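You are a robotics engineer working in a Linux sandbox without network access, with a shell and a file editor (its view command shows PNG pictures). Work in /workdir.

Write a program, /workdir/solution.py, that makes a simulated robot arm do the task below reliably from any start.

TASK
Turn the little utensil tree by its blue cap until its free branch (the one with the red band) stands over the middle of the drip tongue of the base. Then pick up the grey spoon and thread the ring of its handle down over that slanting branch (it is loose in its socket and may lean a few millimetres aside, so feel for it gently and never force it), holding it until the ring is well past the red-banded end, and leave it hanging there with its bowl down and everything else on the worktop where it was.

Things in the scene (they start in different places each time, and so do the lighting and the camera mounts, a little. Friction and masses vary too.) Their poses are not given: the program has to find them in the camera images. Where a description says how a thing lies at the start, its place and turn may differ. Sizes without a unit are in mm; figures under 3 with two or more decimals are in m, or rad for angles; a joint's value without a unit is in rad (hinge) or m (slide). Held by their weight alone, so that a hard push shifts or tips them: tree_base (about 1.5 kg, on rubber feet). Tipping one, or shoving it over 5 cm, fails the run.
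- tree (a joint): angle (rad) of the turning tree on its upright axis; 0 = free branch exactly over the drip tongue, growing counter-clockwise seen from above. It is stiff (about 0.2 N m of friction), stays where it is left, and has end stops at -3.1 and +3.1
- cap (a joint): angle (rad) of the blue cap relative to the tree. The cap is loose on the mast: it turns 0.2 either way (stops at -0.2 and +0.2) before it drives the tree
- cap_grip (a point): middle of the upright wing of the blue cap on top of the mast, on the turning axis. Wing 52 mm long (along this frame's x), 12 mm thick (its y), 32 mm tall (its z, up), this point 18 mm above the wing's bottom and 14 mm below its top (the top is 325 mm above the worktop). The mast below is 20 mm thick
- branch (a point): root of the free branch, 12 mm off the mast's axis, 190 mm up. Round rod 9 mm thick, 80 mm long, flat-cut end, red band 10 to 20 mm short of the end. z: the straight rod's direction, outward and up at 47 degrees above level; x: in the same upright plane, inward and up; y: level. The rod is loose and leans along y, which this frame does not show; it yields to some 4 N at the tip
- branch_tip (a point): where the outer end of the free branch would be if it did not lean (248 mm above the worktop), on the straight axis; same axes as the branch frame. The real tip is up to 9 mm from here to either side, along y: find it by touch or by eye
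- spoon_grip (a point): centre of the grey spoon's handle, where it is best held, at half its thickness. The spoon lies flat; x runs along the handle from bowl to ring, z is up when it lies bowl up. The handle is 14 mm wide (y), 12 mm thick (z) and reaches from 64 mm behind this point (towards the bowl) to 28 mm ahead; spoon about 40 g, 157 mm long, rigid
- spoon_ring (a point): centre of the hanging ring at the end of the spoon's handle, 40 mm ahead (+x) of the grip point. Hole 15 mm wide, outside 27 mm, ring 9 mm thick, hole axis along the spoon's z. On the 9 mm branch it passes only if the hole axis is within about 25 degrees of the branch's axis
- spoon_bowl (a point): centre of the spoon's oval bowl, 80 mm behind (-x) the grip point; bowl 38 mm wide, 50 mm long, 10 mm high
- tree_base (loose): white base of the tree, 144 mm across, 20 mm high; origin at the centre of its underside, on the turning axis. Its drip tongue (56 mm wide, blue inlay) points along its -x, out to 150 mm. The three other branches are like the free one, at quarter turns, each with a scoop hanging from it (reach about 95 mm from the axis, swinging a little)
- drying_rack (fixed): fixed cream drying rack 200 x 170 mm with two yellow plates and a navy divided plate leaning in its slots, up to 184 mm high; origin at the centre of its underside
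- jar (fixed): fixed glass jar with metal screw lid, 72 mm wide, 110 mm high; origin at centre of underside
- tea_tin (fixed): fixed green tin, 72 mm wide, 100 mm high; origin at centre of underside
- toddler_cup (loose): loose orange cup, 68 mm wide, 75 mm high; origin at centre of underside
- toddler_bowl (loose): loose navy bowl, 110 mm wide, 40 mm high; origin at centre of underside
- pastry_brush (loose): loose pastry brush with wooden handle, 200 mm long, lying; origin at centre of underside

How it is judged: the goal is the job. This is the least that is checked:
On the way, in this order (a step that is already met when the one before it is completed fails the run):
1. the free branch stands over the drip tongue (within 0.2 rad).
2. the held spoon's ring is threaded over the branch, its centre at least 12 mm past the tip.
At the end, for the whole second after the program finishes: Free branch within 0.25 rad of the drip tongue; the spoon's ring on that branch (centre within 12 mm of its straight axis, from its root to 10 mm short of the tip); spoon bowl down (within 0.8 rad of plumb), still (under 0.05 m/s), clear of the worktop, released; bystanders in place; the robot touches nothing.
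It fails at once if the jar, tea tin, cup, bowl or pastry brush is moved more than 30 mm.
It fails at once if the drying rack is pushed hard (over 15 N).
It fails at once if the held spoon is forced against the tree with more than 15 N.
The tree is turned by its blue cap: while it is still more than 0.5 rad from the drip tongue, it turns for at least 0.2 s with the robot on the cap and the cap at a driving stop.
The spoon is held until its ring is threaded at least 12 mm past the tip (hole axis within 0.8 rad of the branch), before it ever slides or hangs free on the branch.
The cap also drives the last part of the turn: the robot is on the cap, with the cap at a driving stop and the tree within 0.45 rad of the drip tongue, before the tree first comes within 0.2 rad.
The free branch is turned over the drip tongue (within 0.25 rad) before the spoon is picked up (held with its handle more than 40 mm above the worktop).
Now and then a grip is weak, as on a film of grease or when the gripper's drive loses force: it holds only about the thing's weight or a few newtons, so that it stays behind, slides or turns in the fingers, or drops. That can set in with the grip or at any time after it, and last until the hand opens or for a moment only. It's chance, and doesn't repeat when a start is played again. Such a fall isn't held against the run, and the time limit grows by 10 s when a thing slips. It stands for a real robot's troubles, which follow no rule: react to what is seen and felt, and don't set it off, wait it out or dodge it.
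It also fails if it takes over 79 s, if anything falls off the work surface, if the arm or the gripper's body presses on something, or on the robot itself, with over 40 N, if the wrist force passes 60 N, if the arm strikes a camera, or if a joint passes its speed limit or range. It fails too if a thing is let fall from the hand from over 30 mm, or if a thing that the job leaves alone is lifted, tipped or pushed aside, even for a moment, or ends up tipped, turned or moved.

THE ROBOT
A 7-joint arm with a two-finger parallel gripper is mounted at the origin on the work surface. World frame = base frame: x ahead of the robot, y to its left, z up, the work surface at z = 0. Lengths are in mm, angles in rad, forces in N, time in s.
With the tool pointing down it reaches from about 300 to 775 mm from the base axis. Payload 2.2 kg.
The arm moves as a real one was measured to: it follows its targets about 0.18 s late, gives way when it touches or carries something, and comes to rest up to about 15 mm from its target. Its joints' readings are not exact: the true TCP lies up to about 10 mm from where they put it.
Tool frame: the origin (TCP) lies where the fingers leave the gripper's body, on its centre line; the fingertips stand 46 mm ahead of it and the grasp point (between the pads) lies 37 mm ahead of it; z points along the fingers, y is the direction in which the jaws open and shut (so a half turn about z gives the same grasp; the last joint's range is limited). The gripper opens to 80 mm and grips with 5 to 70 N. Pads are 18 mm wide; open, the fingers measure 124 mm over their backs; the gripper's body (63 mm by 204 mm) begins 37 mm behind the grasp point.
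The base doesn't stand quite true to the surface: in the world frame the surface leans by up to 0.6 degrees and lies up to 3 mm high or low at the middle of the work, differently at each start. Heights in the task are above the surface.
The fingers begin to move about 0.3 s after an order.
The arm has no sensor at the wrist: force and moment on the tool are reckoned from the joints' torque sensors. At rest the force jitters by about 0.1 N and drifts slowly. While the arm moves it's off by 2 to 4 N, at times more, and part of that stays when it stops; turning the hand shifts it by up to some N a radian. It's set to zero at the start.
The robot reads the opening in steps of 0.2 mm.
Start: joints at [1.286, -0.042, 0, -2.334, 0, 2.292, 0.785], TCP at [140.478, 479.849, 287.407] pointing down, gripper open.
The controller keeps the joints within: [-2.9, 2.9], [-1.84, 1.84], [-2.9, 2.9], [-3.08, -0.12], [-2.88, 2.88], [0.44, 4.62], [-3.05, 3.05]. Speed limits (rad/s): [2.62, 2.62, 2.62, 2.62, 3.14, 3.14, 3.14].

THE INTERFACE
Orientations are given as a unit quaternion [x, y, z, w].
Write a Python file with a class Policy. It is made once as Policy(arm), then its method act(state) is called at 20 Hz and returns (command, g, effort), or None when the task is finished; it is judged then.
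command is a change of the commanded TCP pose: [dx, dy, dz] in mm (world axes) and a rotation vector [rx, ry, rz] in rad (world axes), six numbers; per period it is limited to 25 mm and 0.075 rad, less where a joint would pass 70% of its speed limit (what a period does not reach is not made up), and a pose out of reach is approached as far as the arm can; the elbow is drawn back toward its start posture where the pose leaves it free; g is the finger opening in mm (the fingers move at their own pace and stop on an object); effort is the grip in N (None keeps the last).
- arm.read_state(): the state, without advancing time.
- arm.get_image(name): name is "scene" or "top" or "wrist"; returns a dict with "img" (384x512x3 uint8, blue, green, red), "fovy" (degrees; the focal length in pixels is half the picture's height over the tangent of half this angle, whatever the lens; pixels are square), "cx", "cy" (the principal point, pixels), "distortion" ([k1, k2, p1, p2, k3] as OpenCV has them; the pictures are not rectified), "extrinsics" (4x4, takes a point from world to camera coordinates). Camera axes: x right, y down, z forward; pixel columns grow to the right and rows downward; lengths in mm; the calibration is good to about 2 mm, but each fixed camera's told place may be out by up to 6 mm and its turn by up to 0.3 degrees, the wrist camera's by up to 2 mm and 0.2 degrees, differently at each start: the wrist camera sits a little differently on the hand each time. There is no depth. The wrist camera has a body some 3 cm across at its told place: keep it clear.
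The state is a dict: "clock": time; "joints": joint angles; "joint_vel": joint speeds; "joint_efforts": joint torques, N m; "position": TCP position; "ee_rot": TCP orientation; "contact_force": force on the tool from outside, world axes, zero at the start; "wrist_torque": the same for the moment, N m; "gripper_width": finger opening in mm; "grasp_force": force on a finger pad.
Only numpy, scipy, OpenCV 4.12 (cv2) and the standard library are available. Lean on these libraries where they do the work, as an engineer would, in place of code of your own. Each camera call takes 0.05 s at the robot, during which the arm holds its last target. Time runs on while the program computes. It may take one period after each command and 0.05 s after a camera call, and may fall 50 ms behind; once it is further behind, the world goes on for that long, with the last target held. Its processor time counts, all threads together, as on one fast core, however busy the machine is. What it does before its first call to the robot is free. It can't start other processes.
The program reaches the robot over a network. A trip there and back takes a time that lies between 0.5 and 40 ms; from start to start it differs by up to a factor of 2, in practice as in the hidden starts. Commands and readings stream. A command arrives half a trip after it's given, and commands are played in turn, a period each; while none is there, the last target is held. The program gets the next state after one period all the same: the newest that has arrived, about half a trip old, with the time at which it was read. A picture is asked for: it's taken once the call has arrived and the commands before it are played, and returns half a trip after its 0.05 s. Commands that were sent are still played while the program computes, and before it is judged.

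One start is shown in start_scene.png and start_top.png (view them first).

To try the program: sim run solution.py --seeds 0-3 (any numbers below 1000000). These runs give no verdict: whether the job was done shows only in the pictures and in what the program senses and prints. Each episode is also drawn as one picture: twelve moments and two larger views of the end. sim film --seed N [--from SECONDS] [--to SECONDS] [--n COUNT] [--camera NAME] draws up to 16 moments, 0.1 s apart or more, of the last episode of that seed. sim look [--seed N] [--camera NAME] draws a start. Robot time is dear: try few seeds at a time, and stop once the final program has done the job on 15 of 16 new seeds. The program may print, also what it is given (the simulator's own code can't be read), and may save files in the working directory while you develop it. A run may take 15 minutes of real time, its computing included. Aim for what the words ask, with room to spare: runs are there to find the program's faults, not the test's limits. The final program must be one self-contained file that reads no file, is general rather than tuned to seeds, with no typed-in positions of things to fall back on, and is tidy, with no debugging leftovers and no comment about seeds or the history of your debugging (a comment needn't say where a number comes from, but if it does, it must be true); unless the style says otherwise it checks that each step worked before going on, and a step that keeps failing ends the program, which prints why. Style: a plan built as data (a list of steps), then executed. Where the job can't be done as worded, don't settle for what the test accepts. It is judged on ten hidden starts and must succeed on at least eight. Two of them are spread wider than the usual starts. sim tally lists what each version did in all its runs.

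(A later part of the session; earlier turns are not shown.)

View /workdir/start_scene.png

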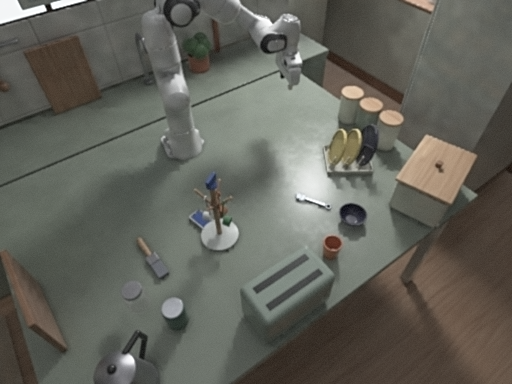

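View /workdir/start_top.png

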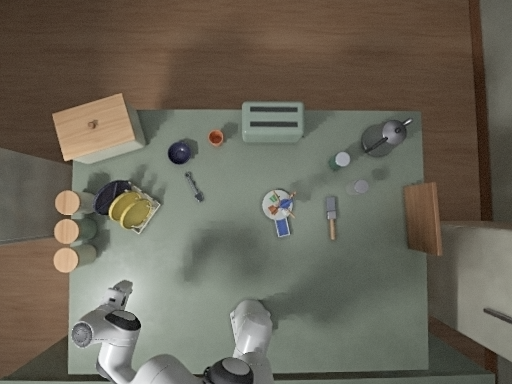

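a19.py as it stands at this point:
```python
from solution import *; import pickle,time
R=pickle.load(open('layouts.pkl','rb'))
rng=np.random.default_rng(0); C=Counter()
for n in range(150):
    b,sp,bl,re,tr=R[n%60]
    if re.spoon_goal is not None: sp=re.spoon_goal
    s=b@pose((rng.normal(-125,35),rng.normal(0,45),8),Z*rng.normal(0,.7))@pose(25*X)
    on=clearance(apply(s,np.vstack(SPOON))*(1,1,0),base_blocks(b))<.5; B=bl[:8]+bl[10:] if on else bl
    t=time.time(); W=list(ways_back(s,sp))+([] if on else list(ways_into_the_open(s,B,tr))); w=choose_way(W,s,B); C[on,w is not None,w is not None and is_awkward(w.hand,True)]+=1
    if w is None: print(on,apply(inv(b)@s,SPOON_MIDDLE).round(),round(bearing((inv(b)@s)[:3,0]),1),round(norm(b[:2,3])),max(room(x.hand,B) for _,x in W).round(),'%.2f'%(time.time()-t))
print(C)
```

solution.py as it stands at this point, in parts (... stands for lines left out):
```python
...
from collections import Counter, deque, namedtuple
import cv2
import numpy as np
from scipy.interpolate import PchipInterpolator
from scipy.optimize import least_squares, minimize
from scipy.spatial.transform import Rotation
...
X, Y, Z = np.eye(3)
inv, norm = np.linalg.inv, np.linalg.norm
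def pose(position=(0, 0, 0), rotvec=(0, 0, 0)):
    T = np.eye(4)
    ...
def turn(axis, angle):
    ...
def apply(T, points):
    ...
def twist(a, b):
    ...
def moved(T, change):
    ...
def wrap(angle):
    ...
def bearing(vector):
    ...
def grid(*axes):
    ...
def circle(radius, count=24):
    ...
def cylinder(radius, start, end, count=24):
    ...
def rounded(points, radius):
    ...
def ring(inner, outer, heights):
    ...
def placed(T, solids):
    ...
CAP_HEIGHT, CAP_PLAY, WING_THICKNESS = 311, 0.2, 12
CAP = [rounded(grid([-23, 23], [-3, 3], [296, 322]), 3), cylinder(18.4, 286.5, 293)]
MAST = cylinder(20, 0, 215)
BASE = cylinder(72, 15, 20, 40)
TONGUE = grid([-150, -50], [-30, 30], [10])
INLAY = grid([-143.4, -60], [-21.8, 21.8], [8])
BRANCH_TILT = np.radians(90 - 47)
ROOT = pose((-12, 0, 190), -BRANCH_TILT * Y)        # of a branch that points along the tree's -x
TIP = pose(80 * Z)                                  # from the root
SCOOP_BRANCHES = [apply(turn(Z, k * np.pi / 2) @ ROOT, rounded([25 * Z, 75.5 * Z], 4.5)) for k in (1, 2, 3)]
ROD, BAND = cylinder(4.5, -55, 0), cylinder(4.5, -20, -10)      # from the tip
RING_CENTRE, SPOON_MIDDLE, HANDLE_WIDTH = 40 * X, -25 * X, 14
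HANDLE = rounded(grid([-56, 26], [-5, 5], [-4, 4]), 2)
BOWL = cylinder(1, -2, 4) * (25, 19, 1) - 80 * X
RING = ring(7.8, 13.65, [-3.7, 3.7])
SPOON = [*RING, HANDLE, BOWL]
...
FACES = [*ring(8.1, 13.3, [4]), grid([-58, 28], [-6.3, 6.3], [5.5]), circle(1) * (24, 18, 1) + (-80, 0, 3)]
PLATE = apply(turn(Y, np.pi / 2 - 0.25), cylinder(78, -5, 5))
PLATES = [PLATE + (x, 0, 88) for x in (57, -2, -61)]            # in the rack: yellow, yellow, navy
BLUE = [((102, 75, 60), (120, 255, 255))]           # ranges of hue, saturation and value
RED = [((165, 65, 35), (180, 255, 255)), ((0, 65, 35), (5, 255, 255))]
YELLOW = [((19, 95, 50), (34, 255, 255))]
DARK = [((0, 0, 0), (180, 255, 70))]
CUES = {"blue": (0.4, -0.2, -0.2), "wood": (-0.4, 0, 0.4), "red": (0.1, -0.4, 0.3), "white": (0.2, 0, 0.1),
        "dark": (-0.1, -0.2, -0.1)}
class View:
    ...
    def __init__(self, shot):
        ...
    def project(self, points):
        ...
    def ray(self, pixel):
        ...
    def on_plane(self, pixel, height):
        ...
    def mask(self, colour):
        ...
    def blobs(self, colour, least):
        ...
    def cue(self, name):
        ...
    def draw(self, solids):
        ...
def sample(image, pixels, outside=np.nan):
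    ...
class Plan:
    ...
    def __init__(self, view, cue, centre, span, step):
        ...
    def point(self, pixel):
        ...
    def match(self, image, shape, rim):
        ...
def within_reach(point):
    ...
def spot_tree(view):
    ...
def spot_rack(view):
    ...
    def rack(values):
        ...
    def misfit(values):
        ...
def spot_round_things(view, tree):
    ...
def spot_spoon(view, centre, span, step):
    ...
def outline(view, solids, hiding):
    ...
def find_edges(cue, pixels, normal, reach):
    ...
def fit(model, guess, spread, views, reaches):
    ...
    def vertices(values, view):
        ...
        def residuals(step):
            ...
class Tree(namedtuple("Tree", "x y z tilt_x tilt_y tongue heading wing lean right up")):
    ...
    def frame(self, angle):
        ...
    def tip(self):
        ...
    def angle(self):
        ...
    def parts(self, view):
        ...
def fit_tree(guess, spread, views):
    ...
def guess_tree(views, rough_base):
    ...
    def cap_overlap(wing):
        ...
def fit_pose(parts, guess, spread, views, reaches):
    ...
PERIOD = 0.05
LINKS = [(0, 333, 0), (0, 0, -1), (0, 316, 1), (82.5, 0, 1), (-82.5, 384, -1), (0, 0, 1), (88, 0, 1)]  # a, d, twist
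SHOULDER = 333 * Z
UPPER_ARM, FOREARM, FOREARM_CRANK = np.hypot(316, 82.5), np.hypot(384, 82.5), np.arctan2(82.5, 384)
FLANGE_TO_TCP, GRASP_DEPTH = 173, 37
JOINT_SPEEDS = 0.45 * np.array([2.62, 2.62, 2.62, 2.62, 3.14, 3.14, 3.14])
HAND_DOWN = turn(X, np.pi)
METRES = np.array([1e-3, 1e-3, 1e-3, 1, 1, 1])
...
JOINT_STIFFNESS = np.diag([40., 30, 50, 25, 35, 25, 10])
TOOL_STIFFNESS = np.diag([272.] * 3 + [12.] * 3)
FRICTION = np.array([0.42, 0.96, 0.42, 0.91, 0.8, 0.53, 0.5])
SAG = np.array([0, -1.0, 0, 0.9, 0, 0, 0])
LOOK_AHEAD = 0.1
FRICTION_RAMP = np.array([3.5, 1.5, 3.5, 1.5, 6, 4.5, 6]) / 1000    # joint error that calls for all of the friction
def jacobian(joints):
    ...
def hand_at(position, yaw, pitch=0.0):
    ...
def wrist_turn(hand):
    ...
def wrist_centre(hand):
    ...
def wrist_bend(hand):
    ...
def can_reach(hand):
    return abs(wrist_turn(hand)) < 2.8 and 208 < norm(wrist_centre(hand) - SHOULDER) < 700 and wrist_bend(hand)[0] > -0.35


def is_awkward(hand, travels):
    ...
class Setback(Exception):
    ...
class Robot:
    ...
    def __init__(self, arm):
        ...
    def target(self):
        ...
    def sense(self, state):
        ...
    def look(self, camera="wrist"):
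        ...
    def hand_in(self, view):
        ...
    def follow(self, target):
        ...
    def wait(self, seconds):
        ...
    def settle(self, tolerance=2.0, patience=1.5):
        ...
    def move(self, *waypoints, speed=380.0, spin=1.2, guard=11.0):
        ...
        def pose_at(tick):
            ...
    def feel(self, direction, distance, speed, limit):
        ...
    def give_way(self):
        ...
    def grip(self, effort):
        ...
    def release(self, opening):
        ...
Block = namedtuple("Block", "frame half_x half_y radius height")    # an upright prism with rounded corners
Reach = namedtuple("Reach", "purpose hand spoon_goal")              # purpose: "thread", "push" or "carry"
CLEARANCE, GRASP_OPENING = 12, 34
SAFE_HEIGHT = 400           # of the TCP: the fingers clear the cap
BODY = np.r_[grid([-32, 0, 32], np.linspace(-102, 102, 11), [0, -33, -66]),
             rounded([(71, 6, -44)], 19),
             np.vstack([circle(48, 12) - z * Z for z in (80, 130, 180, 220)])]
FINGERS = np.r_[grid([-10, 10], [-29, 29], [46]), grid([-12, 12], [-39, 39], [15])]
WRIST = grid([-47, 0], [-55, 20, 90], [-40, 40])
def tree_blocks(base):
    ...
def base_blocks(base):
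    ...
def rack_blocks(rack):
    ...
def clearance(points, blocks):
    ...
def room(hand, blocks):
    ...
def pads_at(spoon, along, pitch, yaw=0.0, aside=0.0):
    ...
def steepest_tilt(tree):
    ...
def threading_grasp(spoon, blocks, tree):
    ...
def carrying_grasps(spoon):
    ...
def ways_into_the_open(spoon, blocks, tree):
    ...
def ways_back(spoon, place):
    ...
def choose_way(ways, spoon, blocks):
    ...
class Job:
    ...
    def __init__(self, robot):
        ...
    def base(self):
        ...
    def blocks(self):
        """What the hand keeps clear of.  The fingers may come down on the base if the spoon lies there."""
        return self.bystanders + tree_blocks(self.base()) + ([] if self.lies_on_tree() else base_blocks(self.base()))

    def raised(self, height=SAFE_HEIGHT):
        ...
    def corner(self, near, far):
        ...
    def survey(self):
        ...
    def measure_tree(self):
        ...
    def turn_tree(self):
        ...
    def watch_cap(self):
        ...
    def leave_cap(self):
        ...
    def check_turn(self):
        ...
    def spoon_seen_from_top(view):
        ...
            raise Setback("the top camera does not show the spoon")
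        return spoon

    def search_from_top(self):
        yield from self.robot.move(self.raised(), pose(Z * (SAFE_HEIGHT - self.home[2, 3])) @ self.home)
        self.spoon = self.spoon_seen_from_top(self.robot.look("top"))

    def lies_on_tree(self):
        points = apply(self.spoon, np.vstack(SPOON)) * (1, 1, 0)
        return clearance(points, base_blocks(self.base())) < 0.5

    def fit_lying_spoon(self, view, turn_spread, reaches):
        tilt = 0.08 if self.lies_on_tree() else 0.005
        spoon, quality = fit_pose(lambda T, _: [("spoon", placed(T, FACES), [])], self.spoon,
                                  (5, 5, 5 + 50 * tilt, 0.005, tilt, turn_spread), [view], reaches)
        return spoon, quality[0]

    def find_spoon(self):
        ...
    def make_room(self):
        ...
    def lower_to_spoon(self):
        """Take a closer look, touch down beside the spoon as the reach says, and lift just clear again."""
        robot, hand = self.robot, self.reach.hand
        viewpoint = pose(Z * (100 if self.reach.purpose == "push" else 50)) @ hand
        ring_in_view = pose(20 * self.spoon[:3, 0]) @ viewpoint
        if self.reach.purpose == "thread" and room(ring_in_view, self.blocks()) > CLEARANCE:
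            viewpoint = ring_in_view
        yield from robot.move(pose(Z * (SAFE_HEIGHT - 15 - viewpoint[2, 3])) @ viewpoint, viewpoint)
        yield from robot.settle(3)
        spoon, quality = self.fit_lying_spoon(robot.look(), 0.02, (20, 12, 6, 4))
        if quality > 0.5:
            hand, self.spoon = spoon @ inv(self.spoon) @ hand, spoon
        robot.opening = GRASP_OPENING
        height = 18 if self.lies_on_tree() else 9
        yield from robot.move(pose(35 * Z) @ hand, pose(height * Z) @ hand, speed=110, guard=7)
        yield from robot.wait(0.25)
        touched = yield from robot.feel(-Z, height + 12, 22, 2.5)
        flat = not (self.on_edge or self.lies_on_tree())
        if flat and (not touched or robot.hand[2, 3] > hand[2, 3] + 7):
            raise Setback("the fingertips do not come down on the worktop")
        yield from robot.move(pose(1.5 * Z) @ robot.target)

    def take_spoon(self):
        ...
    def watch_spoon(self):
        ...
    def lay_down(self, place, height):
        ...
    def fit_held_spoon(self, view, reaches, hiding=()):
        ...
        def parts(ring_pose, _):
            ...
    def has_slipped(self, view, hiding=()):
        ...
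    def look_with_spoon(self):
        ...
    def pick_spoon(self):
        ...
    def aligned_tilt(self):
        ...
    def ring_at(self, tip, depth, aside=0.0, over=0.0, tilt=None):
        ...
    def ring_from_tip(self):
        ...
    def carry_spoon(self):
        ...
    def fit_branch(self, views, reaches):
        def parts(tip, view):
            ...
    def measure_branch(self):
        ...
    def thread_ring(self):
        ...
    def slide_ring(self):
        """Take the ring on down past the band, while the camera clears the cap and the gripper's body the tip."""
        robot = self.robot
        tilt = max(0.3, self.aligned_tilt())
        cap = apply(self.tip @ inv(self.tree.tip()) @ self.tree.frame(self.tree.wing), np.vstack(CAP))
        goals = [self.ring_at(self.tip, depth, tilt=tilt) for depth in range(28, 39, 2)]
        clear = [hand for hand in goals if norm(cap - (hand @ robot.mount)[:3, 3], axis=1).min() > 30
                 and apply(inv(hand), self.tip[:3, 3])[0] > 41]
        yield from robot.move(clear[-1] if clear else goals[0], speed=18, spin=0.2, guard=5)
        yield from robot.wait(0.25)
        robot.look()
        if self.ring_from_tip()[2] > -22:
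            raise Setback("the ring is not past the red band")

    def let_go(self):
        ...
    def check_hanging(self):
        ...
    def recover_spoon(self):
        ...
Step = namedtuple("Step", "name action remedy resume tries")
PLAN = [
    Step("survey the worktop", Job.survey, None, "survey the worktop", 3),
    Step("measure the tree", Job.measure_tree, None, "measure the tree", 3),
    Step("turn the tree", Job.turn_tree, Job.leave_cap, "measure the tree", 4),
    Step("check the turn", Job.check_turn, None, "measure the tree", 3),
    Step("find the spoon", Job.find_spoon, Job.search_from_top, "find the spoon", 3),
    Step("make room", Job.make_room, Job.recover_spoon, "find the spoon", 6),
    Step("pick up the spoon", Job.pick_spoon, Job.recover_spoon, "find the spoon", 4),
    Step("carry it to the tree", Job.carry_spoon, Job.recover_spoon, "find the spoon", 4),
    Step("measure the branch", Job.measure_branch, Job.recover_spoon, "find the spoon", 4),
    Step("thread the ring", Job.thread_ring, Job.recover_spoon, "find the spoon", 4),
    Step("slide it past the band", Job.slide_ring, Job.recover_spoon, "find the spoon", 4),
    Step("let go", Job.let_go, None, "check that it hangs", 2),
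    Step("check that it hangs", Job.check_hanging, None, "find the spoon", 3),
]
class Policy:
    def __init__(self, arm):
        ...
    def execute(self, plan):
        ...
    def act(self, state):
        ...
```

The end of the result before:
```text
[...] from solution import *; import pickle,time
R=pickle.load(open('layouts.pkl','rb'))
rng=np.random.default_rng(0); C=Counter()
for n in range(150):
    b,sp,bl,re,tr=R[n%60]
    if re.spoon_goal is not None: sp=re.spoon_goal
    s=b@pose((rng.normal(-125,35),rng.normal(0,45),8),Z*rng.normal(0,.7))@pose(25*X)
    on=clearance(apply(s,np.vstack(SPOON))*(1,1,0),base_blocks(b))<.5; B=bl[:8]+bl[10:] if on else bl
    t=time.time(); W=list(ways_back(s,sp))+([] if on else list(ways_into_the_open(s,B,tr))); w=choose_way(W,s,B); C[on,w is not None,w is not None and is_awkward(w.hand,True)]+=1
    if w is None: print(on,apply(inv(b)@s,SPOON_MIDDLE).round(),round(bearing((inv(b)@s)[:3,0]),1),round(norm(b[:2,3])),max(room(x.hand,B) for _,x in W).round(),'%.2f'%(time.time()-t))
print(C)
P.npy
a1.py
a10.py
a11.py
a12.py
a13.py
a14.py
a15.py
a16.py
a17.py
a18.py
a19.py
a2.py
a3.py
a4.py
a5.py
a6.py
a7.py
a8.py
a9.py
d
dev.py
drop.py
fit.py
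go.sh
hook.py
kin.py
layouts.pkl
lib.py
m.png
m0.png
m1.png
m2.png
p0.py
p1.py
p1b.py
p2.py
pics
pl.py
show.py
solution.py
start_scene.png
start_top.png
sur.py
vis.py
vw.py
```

```bash
cd /workdir && sed -n 1100,1190p solution.py; python3 a15.py; python3 a19.py; sim tally
```

```text
                break
            if len(last) == 3 and all(bowl is not None for bowl in last) and np.ptp(last, axis=0).max() < 2.5:
                return
        self.spoon = self.base() @ pose(-100 * X)
        raise Setback("the spoon is not seen hanging still")

    def recover_spoon(self):
        """After a setback with the spoon: try again if it is still held as it was, or else grasp it afresh."""
        robot = self.robot
        robot.watch = None
        robot.give_way()
        if self.held is None:
            yield from robot.release(GRASP_OPENING + 6)
            return "find the spoon"
        lost = abs(robot.width - HANDLE_WIDTH) > 4
        if self.tip is not None and (self.ring_from_tip()[2] < (10 if lost else -20)):
            return "let go"
        if lost:
            self.spoon, self.held, self.tip = robot.hand @ self.held, None, None
            yield from robot.release(50)
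            return "find the spoon"
        robot.watch = self.watch_spoon
        if self.tip is not None:
            distance = max(25 - self.ring_from_tip()[2], 1)
            yield from robot.move(pose(distance * self.tip[:3, 2]) @ robot.target, speed=50)
            if not self.has_slipped(robot.look()):
                yield from robot.move(self.ring_at(self.tip, -32, 26, 8), speed=120)
                return "measure the branch"
            self.tip = None
        height = robot.target[2, 3] - (self.free_place @ inv(self.held))[2, 3]
        yield from self.lay_down(self.free_place, np.clip(height, 15, 95))
        return "find the spoon"


# Each step checks its own result.  After a setback its remedy is run, and the plan goes on from the step
# that the remedy returns, or else from the one named here.  A step may fail, or send the plan back, so many times.
Step = namedtuple("Step", "name action remedy resume tries")
PLAN = [
    Step("survey the worktop", Job.survey, None, "survey the worktop", 3),
    Step("measure the tree", Job.measure_tree, None, "measure the tree", 3),
    Step("turn the tree", Job.turn_tree, Job.leave_cap, "measure the tree", 4),
    Step("check the turn", Job.check_turn, None, "measure the tree", 3),
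    Step("find the spoon", Job.find_spoon, Job.search_from_top, "find the spoon", 3),
    Step("make room", Job.make_room, Job.recover_spoon, "find the spoon", 6),
    Step("pick up the spoon", Job.pick_spoon, Job.recover_spoon, "find the spoon", 4),
    Step("carry it to the tree", Job.carry_spoon, Job.recover_spoon, "find the spoon", 4),
    Step("measure the branch", Job.measure_branch, Job.recover_spoon, "find the spoon", 4),
    Step("thread the ring", Job.thread_ring, Job.recover_spoon, "find the spoon", 4),
    Step("slide it past the band", Job.slide_ring, Job.recover_spoon, "find the spoon", 4),
    Step("let go", Job.let_go, None, "check that it hangs", 2),
    Step("check that it hangs", Job.check_hanging, None, "find the spoon", 3),
]


class Policy:
    def __init__(self, arm):
        self.robot = Robot(arm)
        self.job = Job(self.robot)
        self.commands = self.execute(PLAN)

    def execute(self, plan):
        names = [step.name for step in plan]
        failures, index, mending = Counter(), 0, False
        while index < len(plan):
            step = plan[index]
            try:
                resume = yield from (step.remedy if mending else step.action)(self.job)
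                if mending:
                    resume, mending = resume or step.resume, False
                elif resume:
                    failures[step.name] += 1
            except Setback as setback:
                print(f"{self.robot.state['clock']:.1f} s, {step.name}: {setback}")
                failures[step.name] += 1
                mending = step.remedy is not None
                resume = step.name if mending else step.resume
            if failures[step.name] >= step.tries:
                print(f"Stopping: '{step.name}' has not worked in {step.tries} tries.")
                return
            index = names.index(resume) if resume else index + 1
        print("The spoon hangs on the free branch.")

    def act(self, state):
        self.robot.sense(state)
        command = next(self.commands, None)
        return None if command is None else (command, self.robot.opening, self.robot.effort)
30 519 [0.67 2.33 1.11 1.54] [0.16 2.35 1.34 1.61] e1.8 lat2.7 d-38 cam49 cl25
34 461 [0.66 2.71 0.89 2.18] [0.05 2.61 1.12 1.51] e2.1 lat1.0 d-38 cam49 cl23
50 514 [0.73 2.83 0.79 2.26] [0.11 2.47 1.03 1.96] e2.5 lat2.7 d-38 cam49 cl28
70 585 [ 0.45  1.    1.28 -1.52] [0.28 2.28 1.53 1.44] e2.2 lat0.8 d-36 cam52 cl24
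78 533 [0.67 2.79 0.95 2.18] [0.2  2.59 1.2  1.85] e2.5 lat2.2 d-38 cam50 cl26
100 760 [0.65 2.68 1.04 2.14] [0.88 2.68 1.28 1.79] e3.0 lat0.8 d-38 cam56 cl14
101 430 [0.6  2.76 0.93 2.18] [0.   2.62 1.14 2.03] e2.4 lat1.2 d-38 cam50 cl28
102 760 [0.62 2.62 1.11 2.  ] [0.9  2.55 1.35 1.6 ] e2.7 lat0.8 d-38 cam56 cl16
103 430 [0.68 2.55 0.85 1.88] [0.01 2.51 1.06 1.83] e3.2 lat1.3 d-38 cam50 cl32
104 760 [0.6  2.64 1.14 2.04] [0.91 2.46 1.38 1.39] e2.5 lat1.0 d-38 cam56 cl11
105 430 [0.6  2.28 0.99 1.87] [0.04 2.5  1.2  1.23] e2.9 lat1.3 d-38 cam50 cl24
106 760 [0.73 1.93 1.05 1.62] [0.87 2.55 1.28 1.65] e2.5 lat0.6 d-38 cam56 cl17
107 430 [0.73 1.81 0.9  1.75] [-0.03  2.56  1.11  1.48] e2.6 lat1.4 d-38 cam49 cl28
108 760 [0.63 2.56 1.14 1.34] [0.85 2.53 1.36 1.48] e2.7 lat0.6 d-38 cam60 cl21
109 430 [0.6  2.67 0.97 2.11] [-0.01  2.65  1.17  2.16] e3.2 lat1.3 d-36 cam52 cl14
110 760 [0.67 2.8  0.97 2.25] [0.89 2.57 1.21 1.65] e2.4 lat0.9 d-38 cam56 cl16
111 430 [0.73 2.63 1.02 1.75] [-0.04  2.5   1.22  1.48] e2.7 lat1.3 d-36 cam52 cl19
True [-78.  35.   8.] 0.2 690 -1.0 0.10
True [-62.  59.   8.] 0.3 548 -8.0 0.10
True [-70.  59.   8.] 0.4 655 -8.0 0.07
True [-90. -28.   8.] 1.3 643 -16.0 0.10
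False [-147.  -17.    8.] -0.8 604 0.0 0.21
True [-80. -34.   8.] 1.2 591 -8.0 0.09
False [-151.   11.    8.] 0.7 617 0.0 0.19
True [-101.  -34.    8.] 1.0 675 19.0 0.11
True [-100.   38.    8.] 0.8 676 -1.0 0.07
True [-89.  63.   8.] 0.8 596 -8.0 0.09
True [-114.  -16.    8.] -1.3 659 -13.0 0.11
False [-143.   -1.    8.] -1.0 630 0.0 0.20
False [-144.  -11.    8.] 1.3 555 0.0 0.14
True [-67.  41.   8.] 0.7 633 -24.0 0.07
True [-104.   -7.    8.] -1.0 640 -8.0 0.10
True [-67. -58.   8.] -0.4 518 -8.0 0.10
True [-18.  -3.   8.] -1.4 580 -23.0 0.11
False [-142.  -45.    8.] -0.5 548 0.0 0.20
True [-80. -16.   8.] 0.6 564 -8.0 0.07
False [-141.  -48.    8.] -0.2 604 0.0 0.26
False [-132.  -64.    8.] -0.6 591 0.0 0.22
True [-29.  47.   8.] -0.5 519 -8.0 0.10
True [-83.  29.   8.] 0.4 622 -2.0 0.10
True [-91.  -5.   8.] 0.3 659 -0.0 0.08
True [-74.  13.   8.] -0.2 555 -0.0 0.10
True [-66.  28.   8.] -1.1 633 -9.0 0.11
True [-54. -18.   8.] -0.6 552 -14.0 0.11
False [-138.  -37.    8.] -0.7 611 0.0 0.25
False [-146.   42.    8.] 0.5 518 0.0 0.21
False [-153.  -22.    8.] -0.7 586 0.0 0.21
True [-88.  35.   8.] 1.4 604 -26.0 0.11
Counter({(np.True_, True, np.False_): 60, (np.True_, True, np.True_): 34, (np.False_, True, np.False_): 23, (np.True_, False, False): 21, (np.False_, False, False): 10, (np.False_, True, np.True_): 2})
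version 1, p0.py: 2 runs, on seeds 0-1; peak wrist force 0 N, highest fall 0 mm, largest shift of a thing to be left alone 0 mm
version 2, p1.py: 2 runs, on seeds 11,21; peak wrist force 2 N, highest fall 0 mm, largest shift of a thing to be left alone 0 mm
version 3, p2.py: 1 runs, on seeds 18; peak wrist force 1 N, highest fall 0 mm, largest shift of a thing to be left alone 0 mm
version 4, dev.py: 1 runs, on seeds 0; peak wrist force 8 N, highest fall 8 mm, largest shift of a thing to be left alone 0 mm
version 5, dev.py: 4 runs, on seeds 1,18,34,82; peak wrist force 7 N, highest fall 5 mm, largest shift of a thing to be left alone 0 mm
version 6, dev.py: 4 runs, on seeds 1-4; peak wrist force 23 N, highest fall 166 mm, largest shift of a thing to be left alone 10 mm
The program as it stands hasn't run.
```

```bash
cd /workdir && cat a10.py a13.py; python3 - <<'E'
from solution import *; import pickle
R=pickle.load(open('layouts.pkl','rb'))
for n,(b,sp,bl,re,tr) in enumerate(R):
    if re is not None and re.spoon_goal is not None:
        e=re.spoon_goal@inv(sp)@re.hand
        print(n,re.purpose,round(wrist_turn(re.hand),2),round(wrist_turn(e),2),np.round(wrist_bend(re.hand),2),round(room(re.hand,bl)),round(room(e,bl)))
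E
```

```text
from solution import *; import pickle,glob,time; from show import sheet
np.set_printoptions(precision=2,suppress=True,linewidth=170)
d=pickle.load(open(sorted(glob.glob('d/start_*'))[0],'rb'))['top']; out=[];C=Counter();R=[]
for s in range(100):
    d['img']=cv2.imread(f'd/top_{s}.png'); v=View(d); t=time.time()
    b=spot_tree(v); r=spot_rack(v); sc,sp=spot_spoon(v,450*X,420,4.); th=spot_round_things(v,b); t1=time.time()
    bl=rack_blocks(r)+tree_blocks(b)+base_blocks(b)+[Block(pose(top*(1,1,0)),0,0,ra,top[2]) for top,ra in th]
    tr=Tree(b[0,3],b[1,3],311,0,0,*[bearing(b[:3,0])]*3,0,0,0); gap,h=threading_grasp(sp,bl,tr)
    re=Reach('thread',h,None) if gap>12 else choose_way(ways_into_the_open(sp,bl,tr),sp,bl); k=re and re.purpose; C[k]+=1
    R.append((b,sp,bl,re,tr))
    if k!='thread' or sc<.82 or len(th)!=4: print(s,'%.2f'%sc,len(th),k,round(gap),re and room(re.hand,bl).round(),re and re.spoon_goal is not None and (inv(sp)@re.spoon_goal)[:2,3],re and '%.2f'%wrist_turn(re.hand),'%.2f %.2f'%(t1-t,time.time()-t1))
    im=cv2.resize(v.bgr,None,fx=1.2,fy=1.2)
    for T,P in [(b,[[0,0,10],[-150,0,10]]),(sp,[[40,0,0],[-80,15,0],[-80,-15,0]])]+[(pose(c),circle(ra)) for c,ra in th]:
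        cv2.polylines(im,[np.int32(v.project(apply(T,P))*1.2)],True,(0,0,255))
    out.append(im[140:310,150:470])
print(C);sheet(out[40:],6); pickle.dump(R,open('layouts.pkl','wb'))
import os; os.environ['OMP_NUM_THREADS']='1'
import solution as S, numpy as np, pickle,glob
from sur import step,mass,fk,Rot; from multiprocessing import Pool
P=np.load('P.npy'); P[7]=P[9]=0
shot=pickle.load(open(sorted(glob.glob('d/start_*'))[0],'rb'))['wrist']
LO=np.array([-2.9,-1.84,-2.9,-3.08,-2.88,.44,-3.05]);HI=np.array([2.9,1.84,2.9,-.12,2.88,4.62,3.05])
class Arm:
    def __init__(s,q,P=P,delay=1.9,seed=0): s.q=q.copy(); s.v=np.zeros(7); s.qc=q.copy(); s.h=[q.copy()]*5; s.P=P; s.d=delay; s.rng=np.random.default_rng(seed); s.t=0
    def get_image(s,n): return shot
    def read_state(s):
        p,R,J=fk(s.q); return dict(clock=s.t,position=p,ee_rot=R.as_quat(),joints=s.q,joint_vel=s.v+s.rng.normal(size=7)*.002,gripper_width=80,contact_force=np.zeros(3))
    def go(s,c):
        p,R,_=fk(s.qc); p=p+c[:3]; R=Rot.from_rotvec(c[3:])*R; s.t+=.05
        for it in range(2):
            pp,RR,J=fk(s.qc); J[:3]/=1000; Ji=np.linalg.pinv(J)
            s.qc=s.qc+Ji@np.r_[(p-pp)/1000,(R*RR.inv()).as_rotvec()]+(np.eye(7)-Ji@J)[:,2]*(-s.qc[2])*.035*(it==0)
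        s.h.append(s.qc); J=fk(s.q)[2]; J[:3]/=1000; a=int(s.d); f=s.d-a
        s.q,s.v=step(s.q,s.v,(1-f)*s.h[-1-a]+f*s.h[-2-a],J,mass(s.q),s.P,.05)
def run(A,r,g,cb=None):
    for c in g:
        A.go(c); r.sense(A.read_state())
        if cb: cb()
def trial(a):
    (f13,fo,r13,ro,la),seed=a; rng=np.random.default_rng(seed)
    S.FRICTION=np.array([.6*f13,.96*fo,.6*f13,.91*fo,.8*fo,.53*fo,.5*fo]); S.FRICTION_RAMP=np.array([r13,ro,r13,ro,4*ro,3*ro,4*ro])/1000; S.LOOK_AHEAD=la
    q=np.array([rng.uniform(-.4,.4),rng.uniform(-.3,.4),rng.uniform(-.25,.25),rng.uniform(-2.7,-1.9),rng.uniform(-.4,.4),0,.8]); q[5]=min(2.95,q[1]-q[3]+rng.uniform(-.3,.4))
    Pt=P.copy(); Pt[:7]*=rng.uniform(.85,1.15,7); A=Arm(q,Pt,rng.uniform(1.6,2.4),seed); r=S.Robot(A); out=[]; r.focus=np.array([60,0,24.])
    err=lambda:S.apply(r.hand,r.focus)-S.apply(r.target,r.focus)
    for d in (150,50,25):
        u=rng.normal(size=3);u*=d/np.linalg.norm(u); u[0]=abs(u[0])*.3
        run(A,r,r.move(S.pose(u)@r.target,speed=min(300,d*3))); t=A.t; run(A,r,r.settle(1 if d<100 else 3)); out+=[A.t-t,np.linalg.norm(err())]
    u=np.array([.68*np.cos(q[0]),.68*np.sin(q[0]),-.73]); E=[]
    run(A,r,r.feel(u,30,15,3),lambda:E.append(np.linalg.norm(np.cross(err(),u))))
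    return out+[np.mean(E[10:]),max(E[10:])]
if __name__=='__main__':
  pool=Pool(4)
  for c in [(1,1,1.5,1.5,.1),(.6,1,1.5,1.5,.1),(1,1,3,1.5,.1),(1,1,5,1.5,.1),(.6,1,3,1.5,.1),(.6,1,3,1.5,.15),(1,1,4,1.5,.15),(1,1,4,2,.15),(1,1,6,2,.15),(1,1,6,2,.2),(1,1,8,2,.15),(.3,1,2,2,.15),(.6,1,5,2,.15),(1,1,6,3,.15),(1,.9,6,1.5,.15)]:
    r=np.array(pool.map(trial,[(c,s) for s in range(32)])); print(c,np.round(r.mean(0),2),np.round(r.max(0),2))
5 push -0.42 -0.32 [0.55 0.38] 37 92
6 push 0.02 -0.02 [0.14 0.32] 14 44
7 push -0.12 -0.18 [0.13 0.36] 46 75
8 carry 1.66 1.7 [0.49 0.  ] 26 45
9 carry 0.9 0.91 [0.46 0.  ] 13 51
11 carry 1.29 1.22 [0.39 0.  ] 30 40
12 push 0.25 0.2 [0.03 0.24] 13 57
16 push -0.17 -0.24 [0.1  0.38] 56 86
18 push -0.31 -0.46 [0.2  0.32] 7 77
20 carry 1.15 1.08 [0.57 0.  ] 21 22
21 push 0.06 0.01 [0.08 0.31] 19 28
22 push 2.3 2.22 [0.59 0.43] 31 47
24 push 2.75 2.67 [0.19 0.42] 30 70
28 carry 1.57 1.63 [0.48 0.  ] 17 18
32 push -0.4 -0.34 [0.84 0.38] 42 18
35 push -0.83 -0.75 [0.41 0.43] 53 44
36 push -0.02 -0.07 [0.21 0.33] 47 47
37 push -0.62 -0.49 [0.45 0.41] 14 57
41 push 2.4 2.33 [0.6  0.43] 31 31
49 carry 0.72 0.71 [0.51 0.  ] 24 74
51 push -1.13 -1.02 [0.4  0.42] 19 13
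53 push -0.05 -0.11 [0.   0.35] 44 89
56 push 0.27 0.23 [-0.26  0.24] 57 92
57 push -0.08 -0.13 [0.06 0.35] 57 52
60 push 2.42 2.35 [0.47 0.43] 46 55
63 push -0.04 0.02 [0.81 0.23] 5 0
67 push 0.06 -0.03 [-0.02  0.31] 13 65
68 carry 1.71 1.79 [0.32 0.  ] 18 20
70 push -2.73 -2.77 [-0.17  0.14] 29 78
74 push -0.12 -0.19 [0.02 0.37] 32 63
76 push 0.07 0.01 [0.08 0.31] 20 60
80 carry 0.44 0.42 [0.63 0.  ] 15 46
82 push -0.29 -0.17 [0.97 0.45] 15 31
83 push 2.77 2.7 [0.24 0.42] 35 48
84 push -0.16 -0.22 [0.12 0.37] 41 79
89 carry 1.23 1.36 [0.54 0.  ] 15 15
90 push 0.27 0.23 [-0.16  0.23] 44 62
91 push -0.3 -0.21 [0.81 0.36] 23 53
94 push -0.25 -0.31 [0.27 0.39] 27 58
95 carry 1.74 1.87 [0.56 0.  ] 23 35
```

```bash
cd /workdir && python3 - <<'E'
s=open('solution.py').read()
s=s.replace('''    return abs(wrist_turn(hand)) < 2.8 and 208 < norm(wrist_centre(hand) - SHOULDER) < 700 and wrist_bend(hand)[0] > -0.35
''','''    if not 208 < norm(wrist_centre(hand) - SHOULDER) < 700:
        return False
    down, _ = wrist_bend(hand)
    return down > -0.35 and abs(wrist_turn(hand)) < (2.8 if down > 0.15 else 1.8)
''')
s=s.replace('''        yield from robot.wait(0.25)
        robot.look()
        if self.ring_from''','''        yield from robot.wait(0.25)
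        if self.ring_from''')
s=s.replace('''        """What the hand keeps clear of.  The fingers may come down on the base if the spoon lies there."""
        return self.bystanders + tree_blocks(self.base()) + ([] if self.lies_on_tree() else base_blocks(self.base()))
''','''        """What the hand keeps clear of.  The fingers may come down on the base if the spoon has fallen there."""
        base = [] if self.lies_on_tree() else base_blocks(self.base())
        return self.bystanders + tree_blocks(self.base()) + base
''')
s=s.replace('''    def lies_on_tree(self):
        points = apply(self.spoon, np.vstack(SPOON)) * (1, 1, 0)
        return clearance(points, base_blocks(self.base())) < 0.5
''','''    def lies_on_tree(self):
        """Whether the spoon has fallen on the tree's base or right beside it."""
        points = apply(self.spoon, np.vstack(SPOON)) * (1, 1, 0)
        return self.free_place is not None and clearance(points, base_blocks(self.base())) < 15
''')
open('solution.py','w').write(s)
E
python3 a10.py | tail -45; python3 a15.py | head -8; sed -i 's/<.5;/<15;/' a19.py; python3 a19.py | tail -30
```

```text
5 0.90 4 push -19 37.0 [ 0. 55.] -0.42 0.62 0.17
6 0.89 4 push 0 14.0 [  0. -45.] 0.02 0.64 0.15
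7 0.87 4 push 4 46.0 [  0. -45.] -0.12 0.64 0.19
8 0.90 4 carry 1 26.0 [ 0. 45.] 1.66 0.64 0.22
9 0.90 4 carry 7 13.0 [-50.   0.] 0.90 0.63 0.24
11 0.85 4 carry 7 30.0 [  0. -45.] 1.29 0.63 0.24
12 0.90 4 push 0 13.0 [ -0. -55.] 0.25 0.62 0.13
16 0.90 4 push 0 56.0 [ -0. -45.] -0.17 0.62 0.18
18 0.90 4 push 0 7.0 [  0. -90.] -0.31 0.64 0.14
20 0.86 4 carry 12 21.0 [ -0. -45.] 1.15 0.62 0.15
21 0.82 4 push 0 19.0 [  0. -45.] 0.06 0.61 0.16
22 0.90 4 push 9 31.0 [  0. -45.] 2.30 0.61 0.22
24 0.86 3 push 0 30.0 [  0. -45.] 2.75 0.63 0.19
28 0.90 4 carry 9 17.0 [-50.  -0.] 1.57 0.59 0.15
32 0.85 4 push -22 42.0 [ 0. 45.] -0.40 0.60 0.15
33 0.77 4 thread 24 24.0 False 1.36 0.58 0.00
35 0.88 4 push 7 53.0 [ 0. 45.] -0.83 0.58 0.18
36 0.86 4 push 0 47.0 [  0. -45.] -0.02 0.57 0.18
37 0.90 4 push -17 14.0 [ 0. 70.] -0.62 0.58 0.16
41 0.85 4 push 0 31.0 [  0. -45.] 2.40 0.57 0.21
45 0.87 3 thread 24 48.0 False 1.10 0.61 0.00
49 0.87 4 carry -3 24.0 [-50.   0.] 0.72 0.59 0.20
51 0.87 4 push 8 19.0 [ 0. 70.] -1.13 0.60 0.28
53 0.89 4 push 9 44.0 [  0. -45.] -0.05 0.60 0.22
56 0.86 4 push 8 57.0 [ -0. -45.] 0.27 0.58 0.14
57 0.88 4 push 3 57.0 [ -0. -45.] -0.08 0.58 0.18
58 0.86 3 thread 24 30.0 False 0.97 0.59 0.00
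60 0.84 4 push 0 46.0 [  0. -45.] 2.42 0.61 0.24
63 0.84 4 push -28 5.0 [ 0. 55.] -0.04 0.59 0.08
67 0.91 4 push 0 13.0 [  0. -70.] 0.06 0.59 0.12
68 0.79 4 carry 9 18.0 [-50.  -0.] 1.71 0.57 0.12
70 0.78 4 push 0 23.0 [  0. -55.] 0.41 0.58 0.13
74 0.87 4 push 0 32.0 [  0. -45.] -0.12 0.57 0.23
76 0.87 4 push 0 20.0 [  0. -55.] 0.07 0.55 0.13
80 0.72 4 carry -15 15.0 [-50.   0.] 0.44 0.58 0.16
82 0.88 4 push -16 15.0 [ 0. 90.] -0.29 0.58 0.20
83 0.77 4 push 0 35.0 [  0. -45.] 2.77 0.57 0.18
84 0.83 4 push 10 41.0 [  0. -45.] -0.16 0.56 0.16
89 0.87 4 carry 7 15.0 [-150.    0.] 1.23 0.55 0.08
90 0.83 4 push 0 44.0 [ -0. -45.] 0.27 0.55 0.13
91 0.88 4 push -29 23.0 [ 0. 70.] -0.30 0.57 0.17
94 0.88 4 push 0 27.0 [  0. -45.] -0.25 0.56 0.15
95 0.86 4 carry -8 23.0 [-100.    0.] 1.74 0.58 0.12
Counter({'thread': 60, 'push': 30, 'carry': 10})
30 519 [0.67 2.33 1.11 1.54] [0.16 2.35 1.34 1.61] e1.8 lat2.7 d-38 cam49 cl25
34 461 [0.66 2.71 0.89 2.18] [0.05 2.61 1.12 1.51] e2.1 lat1.0 d-38 cam49 cl23
50 514 [0.73 2.83 0.79 2.26] [0.11 2.47 1.03 1.96] e2.5 lat2.7 d-38 cam49 cl28
78 533 [0.67 2.79 0.95 2.18] [0.2  2.59 1.2  1.85] e2.5 lat2.2 d-38 cam50 cl26
100 760 [0.65 2.68 1.04 2.14] [0.88 2.68 1.28 1.79] e3.0 lat0.8 d-38 cam56 cl14
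101 430 [0.6  2.76 0.93 2.18] [0.   2.62 1.14 2.03] e2.4 lat1.2 d-38 cam50 cl28
102 760 [0.62 2.62 1.11 2.  ] [0.9  2.55 1.35 1.6 ] e2.7 lat0.8 d-38 cam56 cl16
103 430 [0.68 2.55 0.85 1.88] [0.01 2.51 1.06 1.83] e3.2 lat1.3 d-38 cam50 cl32
True [-93.   4.   8.] -0.5 586 -2.0 0.09
True [-78.  35.   8.] 0.2 690 -1.0 0.09
True [-62.  59.   8.] 0.3 548 -8.0 0.09
True [-70.  59.   8.] 0.4 655 -8.0 0.08
True [-90. -28.   8.] 1.3 643 -16.0 0.10
True [-80. -34.   8.] 1.2 591 -8.0 0.08
True [-101.  -34.    8.] 1.0 675 19.0 0.10
True [-100.   38.    8.] 0.8 676 -1.0 0.07
True [-89.  63.   8.] 0.8 596 -8.0 0.08
True [-114.  -16.    8.] -1.3 659 -13.0 0.10
True [-67.  41.   8.] 0.7 633 -24.0 0.08
True [-104.   -7.    8.] -1.0 640 -8.0 0.10
True [-67. -58.   8.] -0.4 518 -8.0 0.09
True [-18.  -3.   8.] -1.4 580 -23.0 0.10
True [-80. -16.   8.] 0.6 564 -8.0 0.07
True [-29.  47.   8.] -0.5 519 -27.0 0.09
True [-75.  20.   8.] -0.3 554 -5.0 0.09
True [-83.  29.   8.] 0.4 622 -2.0 0.09
True [-91.  -5.   8.] 0.3 659 -0.0 0.08
True [-74.  13.   8.] -0.2 555 -5.0 0.09
True [-66.  28.   8.] -1.1 633 -9.0 0.10
True [-54. -18.   8.] -0.6 552 -14.0 0.10
False [-146.   42.    8.] 0.5 518 0.0 0.18
False [-153.  -22.    8.] -0.7 586 0.0 0.18
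True [-92.  25.   8.] -0.1 643 -1.0 0.08
True [-88.  35.   8.] 1.4 604 -26.0 0.10
Counter({(np.True_, True, np.False_): 78, (np.True_, True, np.True_): 29, (np.True_, False, False): 24, (np.False_, True, np.False_): 15, (np.False_, True, np.True_): 2, (np.False_, False, False): 2})
```

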